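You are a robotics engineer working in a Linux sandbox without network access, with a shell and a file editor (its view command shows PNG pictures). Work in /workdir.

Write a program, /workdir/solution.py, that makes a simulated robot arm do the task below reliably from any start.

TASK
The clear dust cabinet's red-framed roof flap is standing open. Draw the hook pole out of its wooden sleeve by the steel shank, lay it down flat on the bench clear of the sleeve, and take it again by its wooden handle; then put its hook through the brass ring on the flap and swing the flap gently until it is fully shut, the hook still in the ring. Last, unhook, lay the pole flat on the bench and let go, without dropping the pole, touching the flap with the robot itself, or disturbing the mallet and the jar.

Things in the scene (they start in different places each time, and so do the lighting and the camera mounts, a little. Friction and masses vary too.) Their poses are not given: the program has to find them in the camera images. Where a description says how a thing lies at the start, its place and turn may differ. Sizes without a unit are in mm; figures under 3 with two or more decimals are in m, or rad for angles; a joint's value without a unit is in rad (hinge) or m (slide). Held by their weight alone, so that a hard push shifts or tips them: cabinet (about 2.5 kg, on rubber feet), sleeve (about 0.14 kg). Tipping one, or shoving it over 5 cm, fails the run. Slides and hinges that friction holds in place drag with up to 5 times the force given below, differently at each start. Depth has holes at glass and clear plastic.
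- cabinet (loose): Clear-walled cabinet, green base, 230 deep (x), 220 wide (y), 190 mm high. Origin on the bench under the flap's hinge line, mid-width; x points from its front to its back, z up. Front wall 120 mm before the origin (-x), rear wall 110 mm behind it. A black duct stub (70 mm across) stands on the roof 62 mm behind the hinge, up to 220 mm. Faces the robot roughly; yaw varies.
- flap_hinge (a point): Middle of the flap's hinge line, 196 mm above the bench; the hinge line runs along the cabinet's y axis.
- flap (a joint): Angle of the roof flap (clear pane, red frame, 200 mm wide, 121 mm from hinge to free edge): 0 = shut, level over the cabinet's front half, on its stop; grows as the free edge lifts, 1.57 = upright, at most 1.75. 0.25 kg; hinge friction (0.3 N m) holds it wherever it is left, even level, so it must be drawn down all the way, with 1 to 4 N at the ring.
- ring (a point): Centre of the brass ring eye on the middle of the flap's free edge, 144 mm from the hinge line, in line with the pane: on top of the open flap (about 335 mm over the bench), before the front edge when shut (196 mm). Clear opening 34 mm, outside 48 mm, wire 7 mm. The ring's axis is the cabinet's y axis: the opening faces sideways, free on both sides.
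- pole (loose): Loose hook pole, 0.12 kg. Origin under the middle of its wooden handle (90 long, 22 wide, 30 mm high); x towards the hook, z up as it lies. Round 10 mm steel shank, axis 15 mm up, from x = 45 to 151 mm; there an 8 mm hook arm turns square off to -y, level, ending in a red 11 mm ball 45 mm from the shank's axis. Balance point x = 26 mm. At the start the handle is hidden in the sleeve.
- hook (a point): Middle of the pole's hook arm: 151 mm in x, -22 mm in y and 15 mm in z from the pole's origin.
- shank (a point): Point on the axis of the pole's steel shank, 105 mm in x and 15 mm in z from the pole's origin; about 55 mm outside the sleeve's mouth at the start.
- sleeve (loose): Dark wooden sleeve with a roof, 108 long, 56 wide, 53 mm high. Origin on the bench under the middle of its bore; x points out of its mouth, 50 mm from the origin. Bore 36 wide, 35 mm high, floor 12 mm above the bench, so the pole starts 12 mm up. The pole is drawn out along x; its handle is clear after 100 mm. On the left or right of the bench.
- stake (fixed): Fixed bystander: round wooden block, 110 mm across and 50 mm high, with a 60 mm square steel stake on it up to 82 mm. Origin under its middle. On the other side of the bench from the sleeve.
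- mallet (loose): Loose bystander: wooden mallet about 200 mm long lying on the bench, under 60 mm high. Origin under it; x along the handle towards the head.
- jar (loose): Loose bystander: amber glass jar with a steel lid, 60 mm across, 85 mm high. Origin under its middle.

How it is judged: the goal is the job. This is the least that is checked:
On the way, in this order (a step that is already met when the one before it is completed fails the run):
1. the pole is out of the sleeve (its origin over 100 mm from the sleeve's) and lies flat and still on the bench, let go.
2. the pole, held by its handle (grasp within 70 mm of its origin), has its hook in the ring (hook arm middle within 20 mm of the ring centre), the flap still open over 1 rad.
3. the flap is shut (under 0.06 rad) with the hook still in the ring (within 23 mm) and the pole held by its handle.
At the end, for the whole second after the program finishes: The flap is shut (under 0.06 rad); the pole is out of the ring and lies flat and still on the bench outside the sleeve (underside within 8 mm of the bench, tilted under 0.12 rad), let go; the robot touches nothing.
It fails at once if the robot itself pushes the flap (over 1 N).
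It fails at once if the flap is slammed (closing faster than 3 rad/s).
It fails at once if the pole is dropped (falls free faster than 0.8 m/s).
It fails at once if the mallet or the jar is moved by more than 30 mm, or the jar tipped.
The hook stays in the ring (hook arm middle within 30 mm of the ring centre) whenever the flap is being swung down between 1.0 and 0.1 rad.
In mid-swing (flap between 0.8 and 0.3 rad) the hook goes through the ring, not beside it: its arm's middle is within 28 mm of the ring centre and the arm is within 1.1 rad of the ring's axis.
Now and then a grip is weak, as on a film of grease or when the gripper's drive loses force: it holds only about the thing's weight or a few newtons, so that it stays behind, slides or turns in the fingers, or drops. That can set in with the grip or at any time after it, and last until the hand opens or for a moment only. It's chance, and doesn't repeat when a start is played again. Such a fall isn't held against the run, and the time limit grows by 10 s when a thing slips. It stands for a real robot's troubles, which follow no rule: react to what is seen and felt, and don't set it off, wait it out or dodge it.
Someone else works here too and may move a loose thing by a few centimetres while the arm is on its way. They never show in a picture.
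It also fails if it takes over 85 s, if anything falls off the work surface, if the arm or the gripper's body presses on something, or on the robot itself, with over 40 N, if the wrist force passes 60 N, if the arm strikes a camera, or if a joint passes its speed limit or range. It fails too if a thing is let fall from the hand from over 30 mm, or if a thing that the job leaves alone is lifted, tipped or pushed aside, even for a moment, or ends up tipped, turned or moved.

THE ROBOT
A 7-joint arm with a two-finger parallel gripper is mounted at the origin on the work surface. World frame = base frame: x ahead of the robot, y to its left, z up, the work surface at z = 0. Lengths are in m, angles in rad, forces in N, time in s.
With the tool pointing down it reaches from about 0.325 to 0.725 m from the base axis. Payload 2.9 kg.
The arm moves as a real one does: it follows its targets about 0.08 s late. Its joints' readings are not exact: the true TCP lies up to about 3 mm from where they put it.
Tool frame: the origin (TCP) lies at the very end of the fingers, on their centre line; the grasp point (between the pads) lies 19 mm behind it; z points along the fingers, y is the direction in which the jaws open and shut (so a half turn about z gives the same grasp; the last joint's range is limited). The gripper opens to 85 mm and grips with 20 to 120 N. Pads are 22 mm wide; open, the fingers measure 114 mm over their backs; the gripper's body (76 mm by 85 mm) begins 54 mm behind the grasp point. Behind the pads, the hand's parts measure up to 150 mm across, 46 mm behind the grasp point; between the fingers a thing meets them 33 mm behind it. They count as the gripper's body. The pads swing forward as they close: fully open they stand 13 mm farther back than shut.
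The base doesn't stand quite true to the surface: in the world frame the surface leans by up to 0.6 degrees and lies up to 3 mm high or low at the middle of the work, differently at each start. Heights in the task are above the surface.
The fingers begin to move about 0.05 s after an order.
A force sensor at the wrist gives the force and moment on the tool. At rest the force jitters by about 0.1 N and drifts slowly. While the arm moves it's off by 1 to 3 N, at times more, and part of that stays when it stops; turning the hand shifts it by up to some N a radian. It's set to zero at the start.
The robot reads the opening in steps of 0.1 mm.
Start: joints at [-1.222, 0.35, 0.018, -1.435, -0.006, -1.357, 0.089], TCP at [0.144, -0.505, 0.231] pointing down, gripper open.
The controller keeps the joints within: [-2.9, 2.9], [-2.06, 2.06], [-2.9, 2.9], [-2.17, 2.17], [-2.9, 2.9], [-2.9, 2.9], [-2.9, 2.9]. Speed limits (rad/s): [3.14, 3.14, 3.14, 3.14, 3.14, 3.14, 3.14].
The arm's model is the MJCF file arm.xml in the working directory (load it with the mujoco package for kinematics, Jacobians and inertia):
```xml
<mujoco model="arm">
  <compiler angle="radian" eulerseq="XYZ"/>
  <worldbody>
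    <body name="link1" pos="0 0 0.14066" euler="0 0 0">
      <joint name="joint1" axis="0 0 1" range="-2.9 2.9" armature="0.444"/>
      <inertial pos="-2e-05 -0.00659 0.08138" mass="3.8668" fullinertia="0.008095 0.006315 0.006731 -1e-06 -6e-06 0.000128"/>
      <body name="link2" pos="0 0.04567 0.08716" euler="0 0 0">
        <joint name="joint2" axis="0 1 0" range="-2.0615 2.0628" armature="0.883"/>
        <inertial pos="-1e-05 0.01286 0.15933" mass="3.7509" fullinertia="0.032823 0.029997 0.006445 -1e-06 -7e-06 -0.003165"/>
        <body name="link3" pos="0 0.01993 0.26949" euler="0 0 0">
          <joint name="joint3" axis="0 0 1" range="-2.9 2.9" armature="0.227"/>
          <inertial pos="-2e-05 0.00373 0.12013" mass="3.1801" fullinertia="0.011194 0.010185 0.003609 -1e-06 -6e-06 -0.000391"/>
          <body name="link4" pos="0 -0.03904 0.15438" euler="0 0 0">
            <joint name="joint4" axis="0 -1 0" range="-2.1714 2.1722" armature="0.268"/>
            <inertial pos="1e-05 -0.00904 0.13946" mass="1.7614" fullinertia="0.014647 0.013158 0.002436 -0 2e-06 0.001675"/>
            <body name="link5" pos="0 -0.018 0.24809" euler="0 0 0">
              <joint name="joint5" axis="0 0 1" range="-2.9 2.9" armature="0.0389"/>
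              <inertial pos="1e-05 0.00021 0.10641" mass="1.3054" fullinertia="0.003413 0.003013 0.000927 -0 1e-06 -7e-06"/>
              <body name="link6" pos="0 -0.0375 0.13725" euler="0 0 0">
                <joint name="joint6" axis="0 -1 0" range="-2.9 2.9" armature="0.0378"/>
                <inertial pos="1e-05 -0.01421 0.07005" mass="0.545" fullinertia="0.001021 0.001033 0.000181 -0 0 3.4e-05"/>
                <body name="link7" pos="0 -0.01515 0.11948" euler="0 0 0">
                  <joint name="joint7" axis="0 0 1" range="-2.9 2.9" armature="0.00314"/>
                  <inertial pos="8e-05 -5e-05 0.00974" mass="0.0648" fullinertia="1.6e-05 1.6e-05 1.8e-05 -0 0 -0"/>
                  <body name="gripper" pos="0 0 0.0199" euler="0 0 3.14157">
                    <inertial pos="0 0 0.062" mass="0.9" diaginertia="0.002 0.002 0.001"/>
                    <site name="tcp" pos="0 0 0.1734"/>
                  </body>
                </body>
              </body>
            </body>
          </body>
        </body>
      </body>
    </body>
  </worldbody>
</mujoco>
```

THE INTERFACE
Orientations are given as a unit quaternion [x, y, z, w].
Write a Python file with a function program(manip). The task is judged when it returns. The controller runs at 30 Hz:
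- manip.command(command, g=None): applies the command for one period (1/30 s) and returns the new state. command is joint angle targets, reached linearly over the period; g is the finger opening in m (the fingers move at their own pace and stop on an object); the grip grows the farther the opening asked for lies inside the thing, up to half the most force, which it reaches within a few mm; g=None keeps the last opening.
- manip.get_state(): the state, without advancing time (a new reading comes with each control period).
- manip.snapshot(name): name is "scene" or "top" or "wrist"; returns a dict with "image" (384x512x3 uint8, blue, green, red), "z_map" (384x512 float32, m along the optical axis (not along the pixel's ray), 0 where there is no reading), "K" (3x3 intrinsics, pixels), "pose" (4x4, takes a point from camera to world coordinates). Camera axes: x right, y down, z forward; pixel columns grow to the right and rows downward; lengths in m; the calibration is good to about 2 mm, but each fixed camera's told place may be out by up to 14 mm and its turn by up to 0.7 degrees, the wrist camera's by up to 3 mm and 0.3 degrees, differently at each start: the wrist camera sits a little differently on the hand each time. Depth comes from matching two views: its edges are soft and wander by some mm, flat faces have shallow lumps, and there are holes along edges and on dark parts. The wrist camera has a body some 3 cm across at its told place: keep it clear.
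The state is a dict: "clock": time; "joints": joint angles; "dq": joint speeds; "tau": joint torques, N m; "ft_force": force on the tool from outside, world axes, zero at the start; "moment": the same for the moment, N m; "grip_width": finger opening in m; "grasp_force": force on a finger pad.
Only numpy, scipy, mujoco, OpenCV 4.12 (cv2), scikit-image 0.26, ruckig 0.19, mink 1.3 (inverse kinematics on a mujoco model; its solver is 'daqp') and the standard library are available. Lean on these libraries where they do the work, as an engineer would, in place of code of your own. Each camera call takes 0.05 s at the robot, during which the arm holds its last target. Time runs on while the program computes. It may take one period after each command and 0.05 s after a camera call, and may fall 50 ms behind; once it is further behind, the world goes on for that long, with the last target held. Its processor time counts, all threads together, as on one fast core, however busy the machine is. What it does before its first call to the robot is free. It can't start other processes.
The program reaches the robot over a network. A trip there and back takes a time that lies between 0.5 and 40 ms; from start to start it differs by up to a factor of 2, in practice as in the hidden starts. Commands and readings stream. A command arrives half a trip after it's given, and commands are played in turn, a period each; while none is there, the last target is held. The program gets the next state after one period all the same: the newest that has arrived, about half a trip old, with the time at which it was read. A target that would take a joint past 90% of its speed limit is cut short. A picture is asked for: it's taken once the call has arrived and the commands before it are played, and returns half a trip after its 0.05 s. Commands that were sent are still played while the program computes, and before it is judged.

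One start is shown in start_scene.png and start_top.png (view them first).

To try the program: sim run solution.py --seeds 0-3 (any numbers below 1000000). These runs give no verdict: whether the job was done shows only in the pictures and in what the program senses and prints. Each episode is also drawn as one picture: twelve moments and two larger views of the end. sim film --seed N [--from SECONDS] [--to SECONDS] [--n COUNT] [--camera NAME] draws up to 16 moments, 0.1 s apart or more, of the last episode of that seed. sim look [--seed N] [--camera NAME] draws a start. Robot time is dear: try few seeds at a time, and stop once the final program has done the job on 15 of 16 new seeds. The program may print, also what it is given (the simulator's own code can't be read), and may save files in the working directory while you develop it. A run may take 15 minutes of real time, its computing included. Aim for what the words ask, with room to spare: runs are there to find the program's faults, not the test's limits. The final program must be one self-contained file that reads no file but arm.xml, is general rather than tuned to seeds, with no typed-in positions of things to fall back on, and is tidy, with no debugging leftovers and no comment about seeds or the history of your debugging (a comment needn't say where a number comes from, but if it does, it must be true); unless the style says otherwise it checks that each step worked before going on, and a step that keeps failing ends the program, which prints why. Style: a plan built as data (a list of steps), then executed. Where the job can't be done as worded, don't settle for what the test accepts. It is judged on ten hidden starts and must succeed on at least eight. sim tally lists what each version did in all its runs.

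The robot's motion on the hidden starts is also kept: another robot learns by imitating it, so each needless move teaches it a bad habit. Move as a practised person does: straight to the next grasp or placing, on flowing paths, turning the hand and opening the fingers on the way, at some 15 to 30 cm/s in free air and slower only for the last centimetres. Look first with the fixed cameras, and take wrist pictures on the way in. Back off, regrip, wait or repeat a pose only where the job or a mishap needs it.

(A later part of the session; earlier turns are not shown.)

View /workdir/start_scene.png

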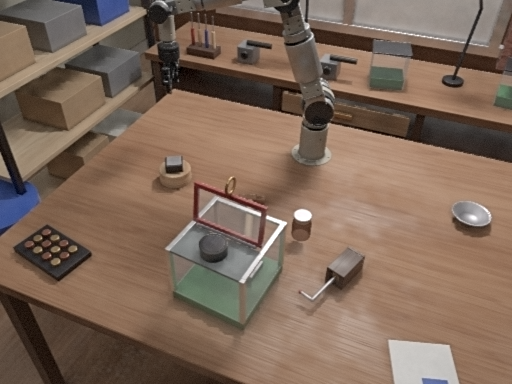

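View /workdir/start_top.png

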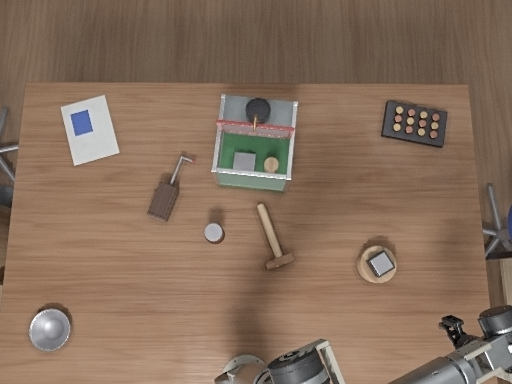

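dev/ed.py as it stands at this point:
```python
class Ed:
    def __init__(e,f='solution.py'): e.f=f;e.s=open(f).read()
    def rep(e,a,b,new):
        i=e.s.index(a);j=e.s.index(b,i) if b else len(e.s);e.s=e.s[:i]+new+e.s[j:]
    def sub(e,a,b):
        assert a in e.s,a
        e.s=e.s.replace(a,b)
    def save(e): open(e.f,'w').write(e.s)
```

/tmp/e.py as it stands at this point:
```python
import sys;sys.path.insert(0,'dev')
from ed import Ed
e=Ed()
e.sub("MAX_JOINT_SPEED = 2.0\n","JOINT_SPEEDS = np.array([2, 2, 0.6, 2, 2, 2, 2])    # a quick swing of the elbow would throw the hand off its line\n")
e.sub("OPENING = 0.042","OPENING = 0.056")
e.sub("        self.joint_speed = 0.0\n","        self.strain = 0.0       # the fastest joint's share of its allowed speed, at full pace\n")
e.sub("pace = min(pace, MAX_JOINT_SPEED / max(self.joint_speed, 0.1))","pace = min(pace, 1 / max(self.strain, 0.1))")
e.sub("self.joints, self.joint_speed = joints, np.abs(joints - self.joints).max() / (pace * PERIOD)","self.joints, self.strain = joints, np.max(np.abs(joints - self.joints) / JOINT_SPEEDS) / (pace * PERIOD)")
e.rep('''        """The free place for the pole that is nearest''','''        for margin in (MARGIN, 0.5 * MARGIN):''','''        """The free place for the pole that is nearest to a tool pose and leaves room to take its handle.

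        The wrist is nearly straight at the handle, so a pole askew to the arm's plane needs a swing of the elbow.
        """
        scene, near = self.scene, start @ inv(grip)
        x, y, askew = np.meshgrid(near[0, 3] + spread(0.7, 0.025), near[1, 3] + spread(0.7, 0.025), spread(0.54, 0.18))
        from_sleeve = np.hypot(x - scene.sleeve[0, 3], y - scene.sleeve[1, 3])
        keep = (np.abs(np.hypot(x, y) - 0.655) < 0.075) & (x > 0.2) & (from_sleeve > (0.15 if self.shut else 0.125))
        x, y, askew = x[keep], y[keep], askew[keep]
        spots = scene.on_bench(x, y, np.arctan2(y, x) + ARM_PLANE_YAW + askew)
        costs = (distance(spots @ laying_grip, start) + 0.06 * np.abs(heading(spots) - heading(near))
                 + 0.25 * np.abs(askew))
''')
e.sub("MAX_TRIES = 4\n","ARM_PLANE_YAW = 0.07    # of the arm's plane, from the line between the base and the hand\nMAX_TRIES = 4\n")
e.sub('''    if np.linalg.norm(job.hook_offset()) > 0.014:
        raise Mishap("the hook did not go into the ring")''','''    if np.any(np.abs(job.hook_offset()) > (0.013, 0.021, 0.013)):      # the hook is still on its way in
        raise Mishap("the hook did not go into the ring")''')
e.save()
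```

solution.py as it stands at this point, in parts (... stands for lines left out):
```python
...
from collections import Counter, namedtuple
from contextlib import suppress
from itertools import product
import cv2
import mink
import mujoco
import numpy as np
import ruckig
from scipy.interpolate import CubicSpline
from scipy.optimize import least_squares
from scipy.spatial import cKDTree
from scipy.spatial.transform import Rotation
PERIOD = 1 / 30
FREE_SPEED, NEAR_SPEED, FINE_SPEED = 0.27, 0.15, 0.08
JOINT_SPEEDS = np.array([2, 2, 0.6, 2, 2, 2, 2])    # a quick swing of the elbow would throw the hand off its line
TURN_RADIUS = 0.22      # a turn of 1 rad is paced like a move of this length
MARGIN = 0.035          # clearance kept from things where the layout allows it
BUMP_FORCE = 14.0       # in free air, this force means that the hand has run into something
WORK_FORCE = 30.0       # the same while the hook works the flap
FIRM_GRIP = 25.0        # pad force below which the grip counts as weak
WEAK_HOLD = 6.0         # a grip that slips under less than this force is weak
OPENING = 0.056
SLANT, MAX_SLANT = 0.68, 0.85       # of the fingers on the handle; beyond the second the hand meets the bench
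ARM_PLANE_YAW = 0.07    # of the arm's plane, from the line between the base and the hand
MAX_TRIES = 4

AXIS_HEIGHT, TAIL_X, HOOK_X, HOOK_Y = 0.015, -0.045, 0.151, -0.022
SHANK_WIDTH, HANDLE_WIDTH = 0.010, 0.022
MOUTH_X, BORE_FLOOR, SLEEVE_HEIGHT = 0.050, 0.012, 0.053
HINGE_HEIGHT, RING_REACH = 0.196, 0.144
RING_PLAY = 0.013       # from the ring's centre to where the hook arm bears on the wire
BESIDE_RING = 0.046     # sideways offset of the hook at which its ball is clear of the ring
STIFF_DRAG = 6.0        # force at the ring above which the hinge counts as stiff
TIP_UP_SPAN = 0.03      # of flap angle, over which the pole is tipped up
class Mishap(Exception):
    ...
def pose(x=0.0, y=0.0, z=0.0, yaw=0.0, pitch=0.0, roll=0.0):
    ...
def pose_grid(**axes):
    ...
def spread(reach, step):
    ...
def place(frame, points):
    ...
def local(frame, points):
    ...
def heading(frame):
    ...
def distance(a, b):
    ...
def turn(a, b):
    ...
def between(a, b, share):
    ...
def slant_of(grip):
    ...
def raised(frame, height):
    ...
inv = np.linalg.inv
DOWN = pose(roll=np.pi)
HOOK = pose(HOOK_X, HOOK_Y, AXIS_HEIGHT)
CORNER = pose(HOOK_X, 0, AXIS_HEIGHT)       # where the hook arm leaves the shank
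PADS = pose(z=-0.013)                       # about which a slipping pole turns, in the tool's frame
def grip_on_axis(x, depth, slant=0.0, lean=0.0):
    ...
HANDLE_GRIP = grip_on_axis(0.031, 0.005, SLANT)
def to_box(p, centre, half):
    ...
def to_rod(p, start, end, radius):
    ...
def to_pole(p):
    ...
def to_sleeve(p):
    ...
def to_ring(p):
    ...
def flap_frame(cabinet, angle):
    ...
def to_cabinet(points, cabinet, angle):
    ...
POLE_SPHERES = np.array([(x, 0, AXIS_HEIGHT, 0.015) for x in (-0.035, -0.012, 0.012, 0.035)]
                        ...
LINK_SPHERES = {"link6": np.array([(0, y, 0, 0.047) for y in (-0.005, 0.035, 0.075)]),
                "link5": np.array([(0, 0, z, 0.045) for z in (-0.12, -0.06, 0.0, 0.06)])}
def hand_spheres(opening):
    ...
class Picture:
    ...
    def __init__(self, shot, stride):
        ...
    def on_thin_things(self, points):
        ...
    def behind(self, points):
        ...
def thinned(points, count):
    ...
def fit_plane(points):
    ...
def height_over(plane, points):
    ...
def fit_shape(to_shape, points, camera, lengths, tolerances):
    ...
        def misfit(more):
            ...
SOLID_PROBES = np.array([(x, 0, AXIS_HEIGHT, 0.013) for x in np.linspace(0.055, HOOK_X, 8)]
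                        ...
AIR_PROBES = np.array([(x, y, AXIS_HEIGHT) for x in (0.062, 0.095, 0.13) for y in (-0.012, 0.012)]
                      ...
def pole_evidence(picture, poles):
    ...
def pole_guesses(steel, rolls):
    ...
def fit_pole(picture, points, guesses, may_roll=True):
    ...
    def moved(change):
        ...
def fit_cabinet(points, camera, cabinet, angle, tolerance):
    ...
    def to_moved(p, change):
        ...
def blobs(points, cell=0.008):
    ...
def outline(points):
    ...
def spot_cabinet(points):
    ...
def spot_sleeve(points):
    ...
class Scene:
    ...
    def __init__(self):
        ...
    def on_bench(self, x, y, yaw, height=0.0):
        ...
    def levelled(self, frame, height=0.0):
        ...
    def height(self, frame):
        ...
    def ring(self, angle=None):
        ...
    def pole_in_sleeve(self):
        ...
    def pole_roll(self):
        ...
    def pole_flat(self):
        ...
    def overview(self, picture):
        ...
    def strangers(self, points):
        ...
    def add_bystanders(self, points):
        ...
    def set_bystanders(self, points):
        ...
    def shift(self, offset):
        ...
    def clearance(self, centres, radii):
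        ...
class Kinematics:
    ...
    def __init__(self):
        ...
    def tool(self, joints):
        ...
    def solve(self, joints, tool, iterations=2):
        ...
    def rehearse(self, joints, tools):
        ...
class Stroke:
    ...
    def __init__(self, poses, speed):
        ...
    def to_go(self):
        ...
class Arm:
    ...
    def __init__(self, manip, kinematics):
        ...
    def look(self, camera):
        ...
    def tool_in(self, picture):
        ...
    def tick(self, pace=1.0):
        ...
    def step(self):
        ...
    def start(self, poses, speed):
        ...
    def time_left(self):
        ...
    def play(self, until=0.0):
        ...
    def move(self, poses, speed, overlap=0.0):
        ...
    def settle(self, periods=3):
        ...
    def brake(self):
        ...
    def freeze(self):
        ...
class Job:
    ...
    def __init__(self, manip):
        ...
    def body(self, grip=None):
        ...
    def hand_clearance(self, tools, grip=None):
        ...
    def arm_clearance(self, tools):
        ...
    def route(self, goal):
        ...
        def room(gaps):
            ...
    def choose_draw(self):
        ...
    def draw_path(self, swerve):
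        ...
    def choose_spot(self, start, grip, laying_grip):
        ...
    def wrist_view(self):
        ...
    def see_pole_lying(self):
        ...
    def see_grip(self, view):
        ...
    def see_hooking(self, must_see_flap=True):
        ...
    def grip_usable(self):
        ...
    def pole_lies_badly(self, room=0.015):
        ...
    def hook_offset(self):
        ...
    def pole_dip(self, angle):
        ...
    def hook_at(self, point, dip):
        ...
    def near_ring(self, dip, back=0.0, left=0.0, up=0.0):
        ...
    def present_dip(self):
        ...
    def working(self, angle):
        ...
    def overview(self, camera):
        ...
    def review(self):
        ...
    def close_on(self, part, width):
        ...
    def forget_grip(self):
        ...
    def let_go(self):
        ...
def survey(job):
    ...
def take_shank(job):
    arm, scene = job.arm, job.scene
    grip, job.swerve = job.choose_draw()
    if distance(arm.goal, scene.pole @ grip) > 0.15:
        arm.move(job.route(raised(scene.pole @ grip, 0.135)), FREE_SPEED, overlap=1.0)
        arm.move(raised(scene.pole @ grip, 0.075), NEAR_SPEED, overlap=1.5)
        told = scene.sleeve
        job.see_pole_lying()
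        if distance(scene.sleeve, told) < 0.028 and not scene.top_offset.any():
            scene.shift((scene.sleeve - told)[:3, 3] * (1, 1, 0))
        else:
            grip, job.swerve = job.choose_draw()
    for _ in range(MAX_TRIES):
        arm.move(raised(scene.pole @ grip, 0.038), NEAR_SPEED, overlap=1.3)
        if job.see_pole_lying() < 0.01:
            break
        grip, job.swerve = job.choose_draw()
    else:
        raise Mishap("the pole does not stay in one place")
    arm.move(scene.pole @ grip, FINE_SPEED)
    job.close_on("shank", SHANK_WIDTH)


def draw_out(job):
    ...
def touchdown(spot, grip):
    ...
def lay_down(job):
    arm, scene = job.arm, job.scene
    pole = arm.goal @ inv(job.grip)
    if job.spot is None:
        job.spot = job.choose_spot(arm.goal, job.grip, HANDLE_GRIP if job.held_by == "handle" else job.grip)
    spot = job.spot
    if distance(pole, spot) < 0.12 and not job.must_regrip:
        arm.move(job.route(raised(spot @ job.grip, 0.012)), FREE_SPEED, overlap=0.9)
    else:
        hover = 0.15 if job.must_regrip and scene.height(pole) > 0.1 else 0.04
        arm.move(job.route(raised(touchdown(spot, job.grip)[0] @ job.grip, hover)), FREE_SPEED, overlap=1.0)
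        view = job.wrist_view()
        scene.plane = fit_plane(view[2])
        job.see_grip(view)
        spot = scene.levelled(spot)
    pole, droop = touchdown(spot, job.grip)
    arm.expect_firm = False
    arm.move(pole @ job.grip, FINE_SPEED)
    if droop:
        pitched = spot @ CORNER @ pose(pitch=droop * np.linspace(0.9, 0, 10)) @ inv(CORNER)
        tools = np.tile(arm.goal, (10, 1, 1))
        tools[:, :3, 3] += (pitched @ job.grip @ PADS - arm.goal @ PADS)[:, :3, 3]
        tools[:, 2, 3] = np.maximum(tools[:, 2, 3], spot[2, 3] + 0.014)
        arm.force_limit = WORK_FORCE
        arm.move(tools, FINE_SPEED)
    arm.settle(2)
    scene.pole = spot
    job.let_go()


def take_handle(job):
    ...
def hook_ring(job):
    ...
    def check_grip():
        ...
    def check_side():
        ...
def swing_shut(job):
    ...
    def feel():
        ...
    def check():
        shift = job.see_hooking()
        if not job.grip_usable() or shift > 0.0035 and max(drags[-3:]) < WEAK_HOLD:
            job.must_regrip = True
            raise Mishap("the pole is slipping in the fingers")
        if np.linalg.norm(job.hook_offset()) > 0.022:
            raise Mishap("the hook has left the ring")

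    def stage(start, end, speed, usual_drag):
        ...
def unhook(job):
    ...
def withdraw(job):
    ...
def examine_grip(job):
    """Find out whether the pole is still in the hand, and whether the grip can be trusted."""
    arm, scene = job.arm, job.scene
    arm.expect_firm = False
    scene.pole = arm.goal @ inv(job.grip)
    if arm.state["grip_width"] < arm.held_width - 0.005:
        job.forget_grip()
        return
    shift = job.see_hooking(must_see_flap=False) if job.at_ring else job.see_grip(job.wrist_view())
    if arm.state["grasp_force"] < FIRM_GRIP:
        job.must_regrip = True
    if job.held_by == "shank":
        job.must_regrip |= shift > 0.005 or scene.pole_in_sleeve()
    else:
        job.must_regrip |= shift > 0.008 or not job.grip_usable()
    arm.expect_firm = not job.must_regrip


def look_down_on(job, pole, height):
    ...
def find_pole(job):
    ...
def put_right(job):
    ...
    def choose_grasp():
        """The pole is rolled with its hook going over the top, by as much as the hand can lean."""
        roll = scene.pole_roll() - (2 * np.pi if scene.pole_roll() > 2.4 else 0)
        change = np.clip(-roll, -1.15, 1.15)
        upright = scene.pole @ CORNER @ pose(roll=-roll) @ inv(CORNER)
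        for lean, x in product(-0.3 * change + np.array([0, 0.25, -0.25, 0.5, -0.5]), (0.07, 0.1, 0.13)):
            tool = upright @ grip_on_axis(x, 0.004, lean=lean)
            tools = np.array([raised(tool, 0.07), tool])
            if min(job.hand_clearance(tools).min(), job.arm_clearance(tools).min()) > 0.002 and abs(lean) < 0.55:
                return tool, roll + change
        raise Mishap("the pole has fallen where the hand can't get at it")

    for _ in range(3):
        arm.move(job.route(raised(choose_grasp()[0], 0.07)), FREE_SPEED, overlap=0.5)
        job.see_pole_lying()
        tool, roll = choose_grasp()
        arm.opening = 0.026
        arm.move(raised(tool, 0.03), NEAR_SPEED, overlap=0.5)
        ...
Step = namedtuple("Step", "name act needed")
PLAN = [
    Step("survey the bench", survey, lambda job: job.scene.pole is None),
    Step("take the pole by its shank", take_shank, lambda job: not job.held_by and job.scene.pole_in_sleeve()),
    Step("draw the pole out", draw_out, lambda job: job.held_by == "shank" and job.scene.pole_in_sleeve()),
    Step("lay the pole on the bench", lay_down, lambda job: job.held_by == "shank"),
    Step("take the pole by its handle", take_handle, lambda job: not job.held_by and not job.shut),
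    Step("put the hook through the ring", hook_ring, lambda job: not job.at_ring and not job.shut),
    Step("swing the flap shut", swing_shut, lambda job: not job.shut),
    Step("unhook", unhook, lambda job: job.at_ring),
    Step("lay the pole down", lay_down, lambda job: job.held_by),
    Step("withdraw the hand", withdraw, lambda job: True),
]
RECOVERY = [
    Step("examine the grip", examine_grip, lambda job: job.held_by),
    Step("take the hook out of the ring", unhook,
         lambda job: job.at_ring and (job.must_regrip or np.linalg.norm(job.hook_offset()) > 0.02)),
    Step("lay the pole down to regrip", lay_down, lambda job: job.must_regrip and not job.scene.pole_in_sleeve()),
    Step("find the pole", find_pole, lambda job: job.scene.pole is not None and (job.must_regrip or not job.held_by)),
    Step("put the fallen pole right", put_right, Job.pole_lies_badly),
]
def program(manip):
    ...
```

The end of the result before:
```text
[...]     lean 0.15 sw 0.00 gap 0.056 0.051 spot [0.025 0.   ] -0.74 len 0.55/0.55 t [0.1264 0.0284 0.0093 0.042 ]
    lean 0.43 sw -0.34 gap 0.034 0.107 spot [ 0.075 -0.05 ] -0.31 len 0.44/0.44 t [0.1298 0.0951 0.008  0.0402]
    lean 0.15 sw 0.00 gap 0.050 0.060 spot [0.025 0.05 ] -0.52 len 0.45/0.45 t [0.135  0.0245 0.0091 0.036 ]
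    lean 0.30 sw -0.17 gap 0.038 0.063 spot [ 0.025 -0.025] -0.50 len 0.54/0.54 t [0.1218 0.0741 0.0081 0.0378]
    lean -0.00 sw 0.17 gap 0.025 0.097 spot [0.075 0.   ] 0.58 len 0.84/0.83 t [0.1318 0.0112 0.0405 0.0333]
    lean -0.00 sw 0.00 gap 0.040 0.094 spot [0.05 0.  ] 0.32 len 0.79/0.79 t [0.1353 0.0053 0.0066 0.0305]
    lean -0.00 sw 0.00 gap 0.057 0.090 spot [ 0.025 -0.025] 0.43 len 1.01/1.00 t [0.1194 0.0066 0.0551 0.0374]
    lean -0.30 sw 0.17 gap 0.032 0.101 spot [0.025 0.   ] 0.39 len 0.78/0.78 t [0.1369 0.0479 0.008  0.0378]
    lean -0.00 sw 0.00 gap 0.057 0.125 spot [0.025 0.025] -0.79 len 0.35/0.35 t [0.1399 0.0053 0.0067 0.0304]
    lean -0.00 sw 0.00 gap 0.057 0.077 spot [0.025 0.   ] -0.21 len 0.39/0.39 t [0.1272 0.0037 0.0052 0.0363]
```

```bash
cd /workdir && python dev/mock.py plain 300-379 > /tmp/p.txt; grep -B1 -E "Could|FAIL| of |\['" /tmp/p.txt | cut -c1-160; for m in "grease 0-39" "slip1 0-47" "drag5 0-15" "shove 0-119" "slip2 0-79"; do python dev/mock.py $m q | grep -E "^[0-9]" | cut -c1-170; done; python -m pyflakes solution.py; awk 'length>120{print FILENAME": "FNR": "length}' solution.py
```

```text
379 ok t=22.6 peak=20 drag=3.8 mu=0.72 flap=-0.001 tilt=0.000 []  
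80 of 80
40 of 40
31 FAIL end stage 0 flat False pole [ 0.5 -0.2  0. ] t=17.2 peak=33 drag=2.7 mu=0.64 flap=1.339 tilt=0.000 ['pad-world'] [1, 'drive', 1.1, 0.5, 99.0] 
47 of 48
16 of 16
120 of 120
1 FAIL end stage 1 flat False pole [0.5 0.2 0. ] t=13.5 peak=9 drag=2.2 mu=0.75 flap=1.472 tilt=0.000 [] [2, 'drive', 0.9, 2.8, 99.0] 
6 FAIL end stage 2 flat False pole [0.5 0.1 0. ] t=18.9 peak=9 drag=4.5 mu=0.62 flap=1.322 tilt=0.000 [] [2, 'drive', 1.3, 5.2, 99.0] 
7 FAIL end stage 1 flat False pole [0.5 0.1 0.1] t=16.3 peak=3 drag=3.0 mu=0.66 flap=1.510 tilt=0.000 [] [2, 'drive', 1.2, 2.2, 99.0] 
19 FAIL end stage 2 flat False pole [0.5 0.1 0.1] t=21.0 peak=10 drag=3.9 mu=0.69 flap=0.475 tilt=0.000 [] [2, 'grease', 1.1, 7.2, 99.0] 
31 FAIL end stage 1 flat False pole [ 0.5 -0.   0. ] t=20.7 peak=6 drag=2.7 mu=0.64 flap=1.339 tilt=0.000 [] [2, 'drive', 1.1, 2.8, 99.0] 
36 FAIL jar moved t=20.7 peak=29 drag=2.0 mu=0.89 flap=1.361 tilt=0.000 [] [2, 'grease', 1.3, 3.5, 99.0] 
41 FAIL end stage 2 flat False pole [0.6 0.1 0.2] t=18.3 peak=8 drag=3.4 mu=0.87 flap=1.137 tilt=0.000 [] [2, 'drive', 1.0, 6.2, 0.4] 
70 FAIL end stage 2 flat False pole [0.6 0.1 0.2] t=16.5 peak=2 drag=1.9 mu=0.65 flap=1.407 tilt=0.000 [] [2, 'grease', 1.4, 0.0, 99.0] 
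73 FAIL end stage 2 flat False pole [ 0.5 -0.   0.1] t=22.6 peak=3 drag=1.5 mu=0.71 flap=0.971 tilt=0.000 [] [2, 'grease', 1.2, 4.9, 0.4] 
79 FAIL end stage 3 flat False pole [ 0.4 -0.1  0. ] t=24.5 peak=13 drag=3.1 mu=0.81 flap=-0.001 tilt=0.000 [] [2, 'grease', 1.0, 9.4, 0.4] 
70 of 80
```

```bash
cd /workdir && python dev/mock.py slip1 31 | tail -45;  python dev/mock.py slip2 1 | tail -18; python dev/mock.py slip2 36 | tail -22
```

```text
0.00 survey the bench
0.00 take the pole by its shank
  0.00 lean 0.43 swerve -0.34
  2.51 pole [ 465.7 -209.    10.7] h 11.4 ypr [-21.4  -0.4   0.6] moved 9.7
  2.87 pole [ 465.4 -208.3   11.2] h 11.9 ypr [-21.9  -0.1   0.1] moved 1.5
3.93 draw the pole out
Could not draw the pole out: the grip went weak.
4.60 examine the grip
  4.60 grip at [84.5  0.2 13.4] rpy deg [25.9 -1.  -0. ] shift 5.8
4.60 find the pole
  6.09 pole [ 514.  -225.5   10.7] h 11.7 ypr [-26.6   7.   -0.1] moved 22.1
6.09 take the pole by its shank
  6.09 lean 0.43 swerve 0.00
  7.11 pole [ 513.3 -227.1   10.6] h 11.7 ypr [-25.6   6.9  -0.3] moved 1.7
Could not take the pole by its shank: the hand met an unexpected force.
7.85 find the pole
  8.98 pole [ 514.5 -225.8   10.8] h 11.7 ypr [-26.6   7.   -0.7] moved 1.9
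8.98 take the pole by its shank
  8.98 lean 0.43 swerve 0.00
  9.97 pole [ 513.7 -226.4   10.6] h 11.7 ypr [-25.9   6.9  -0.4] moved 1.7
Could not take the pole by its shank: the hand met an unexpected force.
10.70 find the pole
  11.83 pole [ 513.7 -226.7   10.8] h 11.7 ypr [-25.7   7.   -0.7] moved 0.9
11.83 take the pole by its shank
  11.83 lean 0.43 swerve 0.00
  12.92 pole [ 513.6 -226.9   10.8] h 11.9 ypr [-25.9   7.1  -0.3] moved 1.2
Could not take the pole by its shank: the hand met an unexpected force.
13.65 find the pole
  14.79 pole [ 514.2 -226.2   10.7] h 11.7 ypr [-26.4   7.   -0.4] moved 1.1
14.79 take the pole by its shank
  14.79 lean 0.43 swerve 0.00
  15.81 pole [ 513.8 -226.8   10.6] h 11.5 ypr [-26.1   7.   -1. ] moved 1.0
Giving up after 4 tries to take the pole by its shank: the hand met an unexpected force.
KEY 25136

31 FAIL end stage 0 flat False pole [ 0.5 -0.2  0. ] t=17.2 peak=33 drag=2.7 mu=0.64 flap=1.339 tilt=0.000 ['pad-world'] [1, 'drive', 1.1, 0.5, 99.0] 
      Could not draw the pole out: the grip went weak.
      Could not take the pole by its shank: the hand met an unexpected force.
      Could not take the pole by its shank: the hand met an unexpected force.
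      Could not take the pole by its shank: the hand met an unexpected force.
      Giving up after 4 tries to take the pole by its shank: the hand met an unexpected force.
  12.50 cab [667.2  82.5   0.6] yaw -0.373 flap 1.471 hook [-21.5  49.5 -31.4] F [ 0.2 -0.9  1.2]
Could not put the hook through the ring: the grip went weak.
12.67 examine the grip
Could not examine the grip: the pole is not seen in the hand.
12.67 examine the grip
Could not examine the grip: the pole is not seen in the hand.
12.67 examine the grip
Could not examine the grip: the pole is not seen in the hand.
12.67 examine the grip
Giving up after 4 tries to examine the grip: the pole is not seen in the hand.
KEY 42194

1 FAIL end stage 1 flat False pole [0.5 0.2 0. ] t=13.5 peak=9 drag=2.2 mu=0.75 flap=1.472 tilt=0.000 [] [2, 'drive', 0.9, 2.8, 99.0] 
      Could not put the hook through the ring: the grip went weak.
      Could not examine the grip: the pole is not seen in the hand.
      Could not examine the grip: the pole is not seen in the hand.
      Could not examine the grip: the pole is not seen in the hand.
      Giving up after 4 tries to examine the grip: the pole is not seen in the hand.
12.96 swing the flap shut
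  13.65 grip at [30.3 -2.2 19.8] rpy deg [  0.1 -29.6   0.1] shift 12.0
  13.69 cab [716.2   1.3   1. ] yaw -0.182 flap 1.359 hook [ -0.6  -0.  -12.8] F [ 1.5 -0.5 -1.6]
Could not swing the flap shut: the pole is slipping in the fingers.
13.69 examine the grip
  13.69 grip at [28.8 -1.7 25.8] rpy deg [ -0.1 -26.3  -0.3] shift 2.4
  13.78 cab [716.5   0.9   1. ] yaw -0.180 flap 1.356 hook [ -1.    0.6 -12.7] F [ 1.8 -0.4 -1.3]
13.78 take the hook out of the ring
  14.84 grip at [24.3 -2.9 30.9] rpy deg [  0.9 -38.8   1.9] shift 32.4
  14.87 cab [716.    1.1   1.1] yaw -0.179 flap 1.363 hook [ 31.7  46.5 -20.2] F [ 1.4 -1.6  0.6]
14.87 lay the pole down to regrip
Could not lay the pole down to regrip: the pole slipped out of the fingers.
15.11 examine the grip
15.11 find the pole
  17.00 pole [457.7  58.    4.8] h 4.3 ypr [ 6.4 -5.6 -1.4] moved 25.6
17.00 put the fallen pole right
  18.09 pole [456.1  58.2   4.2] h 4.2 ypr [ 7.4 -5.5  0.7] moved 5.1
KEY 37303

36 FAIL jar moved t=20.7 peak=29 drag=2.0 mu=0.89 flap=1.361 tilt=0.000 [] [2, 'grease', 1.3, 3.5, 99.0] 
      Could not swing the flap shut: the pole is slipping in the fingers.
      Could not lay the pole down to regrip: the pole slipped out of the fingers.
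```

```bash
cd /workdir && cat > /tmp/e.py <<'E'
import sys;sys.path.insert(0,'dev')
from ed import Ed
e=Ed()
e.sub("OPENING = 0.056\n","OPENING, SHANK_OPENING = 0.056, 0.042\nLOW_OPENING = 0.026     # for a shank so near the bench that a leaning finger would meet it\n")
e.sub("        arm.opening = 0.026\n","        arm.opening = LOW_OPENING\n")
e.sub('''    arm.move(scene.pole @ grip, FINE_SPEED)
    job.close_on("shank", SHANK_WIDTH)''','''    arm.opening = SHANK_OPENING if scene.height(scene.pole @ CORNER) > 0.02 else LOW_OPENING
    arm.move(scene.pole @ grip, FINE_SPEED)
    job.close_on("shank", SHANK_WIDTH)''')
e.sub('''    shift = job.see_hooking(must_see_flap=False) if job.at_ring else job.see_grip(job.wrist_view())
''','''    try:
        shift = job.see_hooking(must_see_flap=False) if job.at_ring else job.see_grip(job.wrist_view())
    except Mishap:
        arm.settle(6)       # if the pole is just falling out, the fingers will have closed by the next try
        raise
''')
e.save()
E
python /tmp/e.py; python dev/mock.py slip1 31 | tail -3;  python dev/mock.py slip2 1 | tail -5; python dev/mock.py plain 400-439 q; python dev/mock.py slip1 0-95 q
```

```text

31 ok t=26.4 peak=13 drag=2.7 mu=0.64 flap=-0.001 tilt=0.000 [] [1, 'drive', 1.1, 0.5, 99.0] 
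      Could not draw the pole out: the grip went weak.
1 ok t=44.7 peak=11 drag=2.2 mu=0.75 flap=-0.001 tilt=0.000 [] [2, 'drive', 0.9, 2.8, 99.0] 
      Could not put the hook through the ring: the grip went weak.
      Could not examine the grip: the pole is not seen in the hand.
      Could not find the pole: the pole is not where it was last seen.
      Could not find the pole: the pole is not where it was last seen.
40 of 40
55 FAIL end stage 0 flat True pole [ 0.5 -0.4  0. ] t=5.6 peak=3 drag=1.7 mu=0.68 flap=1.418 tilt=0.000 [] [1, 'drive', 4.0, 1.0, 0.4] 
      Could not lay the pole on the bench: the grip went weak.
      Could not lay the pole down to regrip: there is no clear way for the arm.
      Could not lay the pole down to regrip: there is no clear way for the arm.
      Could not lay the pole down to regrip: there is no clear way for the arm.
      Giving up after 4 tries to lay the pole down to regrip: there is no clear way for the arm.
95 of 96
```

```bash
cd /workdir && python dev/mock.py slip1 55 | head -30 | cut -c1-330
```

```text
0.00 survey the bench
0.00 take the pole by its shank
  0.00 lean -0.00 swerve 0.00
  2.25 pole [ 431.  -414.3   13. ] h 11.8 ypr [-7.1 -0.   0.5] moved 18.1
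  2.61 pole [ 430.3 -415.4   13.3] h 12.1 ypr [-6.5  0.2  0.1] moved 1.4
3.60 draw the pole out
  4.53 grip at [82.2  0.5  7.1] rpy deg [-0.4  0.6 -0.6] shift 0.5
4.53 lay the pole on the bench
Could not lay the pole on the bench: the grip went weak.
4.76 examine the grip
  4.76 grip at [81.6  0.3  7.8] rpy deg [ 0.   5.5 -0.5] shift 5.3
4.76 lay the pole down to regrip
   route from [ 622.6 -437.7   21.9] to [ 635.7 -445.4   49.8] q [-0.55, 1.12, 0.0, -0.65, -0.0, -1.37, -0.42] [-0.58, 1.3, 0.27, -0.19, -0.26, -1.74, 0.03] [58.1] [-100.] [29.5 56.3]
Could not lay the pole down to regrip: there is no clear way for the arm.
4.76 examine the grip
  4.76 grip at [81.7  0.5  7.9] rpy deg [ 0.5  5.4 -0.2] shift 0.6
4.76 lay the pole down to regrip
   route from [ 622.6 -437.7   21.9] to [ 635.9 -445.3   49.8] q [-0.55, 1.12, 0.0, -0.65, -0.0, -1.37, -0.42] [-0.58, 1.3, 0.27, -0.19, -0.26, -1.74, 0.02] [58.1] [-100.] [29.4 56.3]
Could not lay the pole down to regrip: there is no clear way for the arm.
4.76 examine the grip
  4.76 grip at [81.6  0.7  7.8] rpy deg [-0.2  5.5 -0.6] shift 0.3
4.76 lay the pole down to regrip
   route from [ 622.6 -437.7   21.9] to [ 635.9 -445.    49.7] q [-0.55, 1.12, 0.0, -0.65, -0.0, -1.37, -0.42] [-0.58, 1.3, 0.26, -0.19, -0.26, -1.74, 0.03] [58.1] [-100.] [29.5 56.3]
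Could not lay the pole down to regrip: there is no clear way for the arm.
4.76 examine the grip
  4.76 grip at [81.5  0.   7.7] rpy deg [0.2 5.4 0.2] shift 0.3
4.76 lay the pole down to regrip
   route from [ 622.6 -437.7   21.9] to [ 635.5 -445.6   49.6] q [-0.55, 1.12, 0.0, -0.65, -0.0, -1.37, -0.42] [-0.58, 1.3, 0.26, -0.19, -0.25, -1.74, 0.01] [58.1] [-100.] [29.6 56.3]
Giving up after 4 tries to lay the pole down to regrip: there is no clear way for the arm.
KEY 18644
```

```bash
cd /workdir && cat > /tmp/e.py <<'E'
import sys;sys.path.insert(0,'dev')
from ed import Ed
e=Ed()
e.sub('''    if job.spot is None:
        job.spot = job.choose_spot(arm.goal, job.grip, HANDLE_GRIP if job.held_by == "handle" else job.grip)
''','''    if job.spot is None or job.must_regrip:
        job.spot = job.choose_spot(arm.goal, job.grip, touchdown(pose(), job.grip)[0] @ job.grip)
''')
e.save()
E
python /tmp/e.py; python dev/mock.py slip1 0-159 q; python dev/mock.py grease 0-79 q;  python dev/mock.py slip2 0-119 q | cut -c1-170
```

```text
160 of 160
15 FAIL end stage 2 flat False pole [ 0.6 -0.1  0.2] t=24.2 peak=6 drag=2.7 mu=0.67 flap=1.629 tilt=0.000 [] [2, 'grease', 3.0, 4.1, 99.0] 
      Could not swing the flap shut: the pole is slipping in the fingers.
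      Could not find the pole: the pole is not where it was last seen.
      Detour find the pole 0.45/0.26
      Could not find the pole: the pole is not where it was last seen.
      Could not find the pole: the pole is not where it was last seen.
45 FAIL end stage 2 flat False pole [ 0.5 -0.   0. ] t=50.8 peak=43 drag=1.6 mu=0.83 flap=1.268 tilt=0.000 ['body-jar', 'fast'] [2, 'grease', 2.8, 4.4, 99.0] 
      Could not swing the flap shut: the pole is slipping in the fingers.
      Could not take the hook out of the ring: the pole slipped out of the fingers.
      Could not find the pole: the pole is not where it was last seen.
      Could not put the fallen pole right: the hand met an unexpected force.
      Could not put the fallen pole right: the hand met an unexpected force.
76 FAIL robot pushed flap t=17.2 peak=4 drag=2.2 mu=0.72 flap=1.080 tilt=0.000 ['pad-flap'] [2, 'grease', 3.0, 4.3, 99.0] 
      Could not swing the flap shut: the pole is slipping in the fingers.
      Could not take the hook out of the ring: the pole slipped out of the fingers.
77 of 80
3 FAIL end stage 2 flat False pole [0.4 0.2 0. ] t=23.3 peak=9 drag=4.1 mu=0.68 flap=0.468 tilt=0.000 [] [2, 'drive', 1.3, 6.6, 99.0] 
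      Could not swing the flap shut: the grip went weak.
      Could not take the hook out of the ring: the pole slipped out of the fingers.
      Could not find the pole: the pole is not where it was last seen.
      Could not put the fallen pole right: the pole has fallen where the hand can't get at it.
      Could not put the fallen pole right: the pole has fallen where the hand can't get at it.
6 FAIL end stage 2 flat False pole [0.6 0.1 0.2] t=17.6 peak=9 drag=4.5 mu=0.62 flap=1.321 tilt=0.000 [] [2, 'drive', 1.3, 5.2, 99.0] 
      Could not swing the flap shut: the grip went weak.
      Could not take the hook out of the ring: the pole slipped out of the fingers.
      Could not find the pole: the pole is not where it was last seen.
      Could not find the pole: the pole is not where it was last seen.
      Could not find the pole: the pole is not where it was last seen.
28 FAIL end stage 1 flat False pole [0.6 0.  0.2] t=16.0 peak=1 drag=4.9 mu=0.72 flap=1.430 tilt=0.000 [] [2, 'grease', 1.0, 2.8, 99.0] 
      Could not put the hook through the ring: the pole slipped out of the fingers.
      Could not find the pole: the pole is not where it was last seen.
      Could not find the pole: the pole is not where it was last seen.
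      Could not find the pole: the pole is not where it was last seen.
      Giving up after 4 tries to find the pole: the pole is not where it was last seen.
31 FAIL end stage 1 flat False pole [ 0.5 -0.   0. ] t=15.1 peak=4 drag=2.7 mu=0.64 flap=1.339 tilt=0.000 [] [2, 'drive', 1.1, 2.8, 99.0] 
      Could not put the hook through the ring: the grip went weak.
      Could not take the hook out of the ring: the pole slipped out of the fingers.
      Could not find the pole: the pole is not where it was last seen.
      Could not find the pole: the pole is not where it was last seen.
      Could not find the pole: the pole is not where it was last seen.
36 FAIL end stage 2 flat False pole [ 0.5 -0.2  0. ] t=31.2 peak=35 drag=2.0 mu=0.89 flap=1.361 tilt=0.000 ['body-world'] [2, 'grease', 1.3, 3.5, 99.0] 
      Could not swing the flap shut: the pole is slipping in the fingers.
      Could not lay the pole down to regrip: the pole slipped out of the fingers.
      Detour put the fallen pole right 0.47/0.31
      Could not put the fallen pole right: the hand met an unexpected force.
      Could not examine the grip: the pole is not seen in the hand.
64 FAIL end stage 3 flat False pole [ 0.6 -0.   0. ] t=22.1 peak=4 drag=1.2 mu=0.77 flap=-0.000 tilt=0.000 [] [2, 'drive', 1.0, 7.1, 99.0] 
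      Could not swing the flap shut: the grip went weak.
      Could not take the hook out of the ring: the pole slipped out of the fingers.
      Could not find the pole: the pole is not where it was last seen.
      Could not put the fallen pole right: the pole has fallen where the hand can't get at it.
      Could not put the fallen pole right: the pole has fallen where the hand can't get at it.
70 FAIL end stage 2 flat False pole [0.5 0.1 0.2] t=16.2 peak=3 drag=1.9 mu=0.65 flap=1.418 tilt=0.000 [] [2, 'grease', 1.4, 0.0, 99.0] 
      Could not swing the flap shut: the pole is slipping in the fingers.
      Could not find the pole: the pole is not where it was last seen.
      Could not find the pole: the pole is not where it was last seen.
      Could not find the pole: the pole is not where it was last seen.
      Giving up after 4 tries to find the pole: the pole is not where it was last seen.
89 FAIL end stage 3 flat False pole [ 0.6 -0.1  0. ] t=22.2 peak=11 drag=4.6 mu=0.66 flap=0.001 tilt=0.000 [] [2, 'drive', 1.1, 8.2, 0.4] 
      Could not swing the flap shut: the grip went weak.
      Could not take the hook out of the ring: the pole slipped out of the fingers.
      Could not find the pole: the pole is not where it was last seen.
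      Could not find the pole: the pole is not where it was last seen.
      Could not find the pole: the pole is not where it was last seen.
91 FAIL end stage 2 flat False pole [ 0.6 -0.1  0.1] t=32.4 peak=56 drag=3.8 mu=0.81 flap=0.456 tilt=0.000 ['pad-mallet'] [2, 'grease', 1.2, 7.3, 99.0] 
      Could not swing the flap shut: the pole slipped out of the fingers.
      Could not find the pole: the pole is not where it was last seen.
      Could not find the pole: the pole is not where it was last seen.
      Could not find the pole: the pole is not where it was last seen.
      Could not put the fallen pole right: the hand met an unexpected force.
108 FAIL end stage 2 flat False pole [0.6 0.1 0.2] t=16.9 peak=11 drag=5.0 mu=0.60 flap=1.333 tilt=0.000 [] [2, 'grease', 2.0, 4.6, 99.0] 
      Could not swing the flap shut: the pole is slipping in the fingers.
      Could not find the pole: the pole is not where it was last seen.
      Could not find the pole: the pole is not where it was last seen.
      Could not find the pole: the pole is not where it was last seen.
      Giving up after 4 tries to find the pole: the pole is not where it was last seen.
111 FAIL end stage 2 flat False pole [0.5 0.1 0.2] t=23.8 peak=6 drag=1.4 mu=0.64 flap=1.339 tilt=0.000 [] [2, 'drive', 0.9, 4.0, 0.4] 
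      Could not swing the flap shut: the grip went weak.
      Could not take the hook out of the ring: the pole slipped out of the fingers.
      Could not find the pole: the pole is not where it was last seen.
      Could not find the pole: the pole is not where it was last seen.
      Could not find the pole: the pole is not where it was last seen.
109 of 120
```

```bash
cd /workdir && for i in 15 76; do python dev/mock.py grease $i | sed -n '/swing the flap shut/,$p' | head -18 | cut -c1-200; done
```

```text
11.93 swing the flap shut
  12.55 grip at [29.1 -0.6 13.2] rpy deg [ -0.  -36.5  -0.3] shift 5.8
  12.59 cab [674.4 -45.2  -1.2] yaw 0.315 flap 1.630 hook [  4.3   1.7 -11.9] F [ 3.6  1.1 -0.3]
  13.25 grip at [-3.9 -0.6 26.1] rpy deg [ -0.  -26.9  -0.5] shift 35.3
  13.28 cab [674.3 -45.2  -1.1] yaw 0.312 flap 1.632 hook [  2.5   1.5 -12.2] F [2.6 1.2 0.6]
Could not swing the flap shut: the pole is slipping in the fingers.
13.41 examine the grip
13.41 find the pole
Could not find the pole: the pole is not where it was last seen.
15.47 find the pole
Detour find the pole 0.45/0.26
[637.1  16.4 380.4] [712.7 178.6 190.2] [-0.  0.  0.]
  hand [ 42.  73. 100. 121. 137. 148. 154. 152. 142. 126. 107.  83.  60.  47.  38.  49.  50.] 
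  arm [33. 37. 39. 41. 42. 44. 47. 50. 54. 58. 61. 64. 66. 66. 63. 57. 44.]
  hand [42. 40. 41. 28. 16.  5. -3.  4. 10. 11. 18. 25. 35. 43. 45. 46. 50.] 
  arm [33. 36. 40. 42. 45. 46. 48. 49. 49. 49. 49. 49. 48. 46. 44. 42. 39.]
Could not find the pole: the pole is not where it was last seen.
19.31 find the pole
12.46 swing the flap shut
  13.12 grip at [33.7 -0.6 11.6] rpy deg [ -0.2 -39.1  -0.1] shift 0.7
  13.15 cab [702.8  87.1  -1.4] yaw 0.189 flap 1.260 hook [  6.8   1.1 -11. ] F [ 4.1 -0.4  2.4]
  13.75 grip at [32.4  0.  11.3] rpy deg [ -0.5 -34.3  -0.6] shift 10.4
  13.78 cab [703.1  87.1  -1.2] yaw 0.187 flap 1.084 hook [ -0.8   0.3 -13.2] F [ 3.4  0.5 -0.3]
  14.47 grip at [17.6  0.1 21.6] rpy deg [-0.6 -5.4 -0.6] shift 54.8
  14.51 cab [604.8  68.9  -0.8] yaw -0.052 flap 0.857 hook [49.1  0.7 82.8] F [ 4.2 -0.1  0.2]
Could not swing the flap shut: the pole is slipping in the fingers.
14.64 examine the grip
  14.64 grip at [-9.9  0.1 23.8] rpy deg [-0.5  3.6 -0.4] shift 35.5
  14.73 cab [604.8  68.9  -0.7] yaw -0.065 flap 0.857 hook [61.8  5.2 96.3] F [ 3.3 -0.7 -0.7]
14.73 take the hook out of the ring
Could not take the hook out of the ring: the pole slipped out of the fingers.
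15.20 examine the grip
15.20 find the pole
KEY 98361

76 FAIL robot pushed flap t=17.2 peak=4 drag=2.2 mu=0.72 flap=1.080 tilt=0.000 ['pad-flap'] [2, 'grease', 3.0, 4.3, 99.0]
```

```bash
cd /workdir && cp solution.py /tmp/sol_b.py && cat > /tmp/e.py <<'E'
import sys;sys.path.insert(0,'dev')
from ed import Ed
e=Ed()
e.sub('''        if not job.grip_usable() or shift > 0.0035 and max(drags[-3:]) < WEAK_HOLD:''','''        across = np.abs((np.array(forces[-3:]) - np.mean(forces[:7], axis=0)) @ scene.pole[:3, 2]).max()
        if not job.grip_usable() or shift > 0.0035 and across < WEAK_HOLD:''')
e.sub("# a grip that slips under less than this force is weak","# a grip that yields to less than this force across the hook's end is weak")
e.save()
E
python /tmp/e.py; python dev/mock.py drag5 0-39 > /tmp/p.txt; grep -B1 -E "Could|FAIL| of " /tmp/p.txt | cut -c1-160; python dev/mock.py grease 0-79 q | grep -E "^[0-9]" | cut -c1-170; python dev/mock.py plain 500-579 > /tmp/p.txt; grep -B1 -E "Could|FAIL| of " /tmp/p.txt | cut -c1-160
```

```text
39 ok t=22.8 peak=22 drag=5.0 mu=0.62 flap=-0.001 tilt=0.008 []  
40 of 40
45 FAIL end stage 2 flat False pole [ 0.5 -0.   0. ] t=50.8 peak=43 drag=1.6 mu=0.83 flap=1.268 tilt=0.000 ['body-jar', 'fast'] [2, 'grease', 2.8, 4.4, 99.0] 
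79 of 80
579 ok t=21.4 peak=8 drag=1.1 mu=0.88 flap=-0.000 tilt=0.000 []  
80 of 80
```

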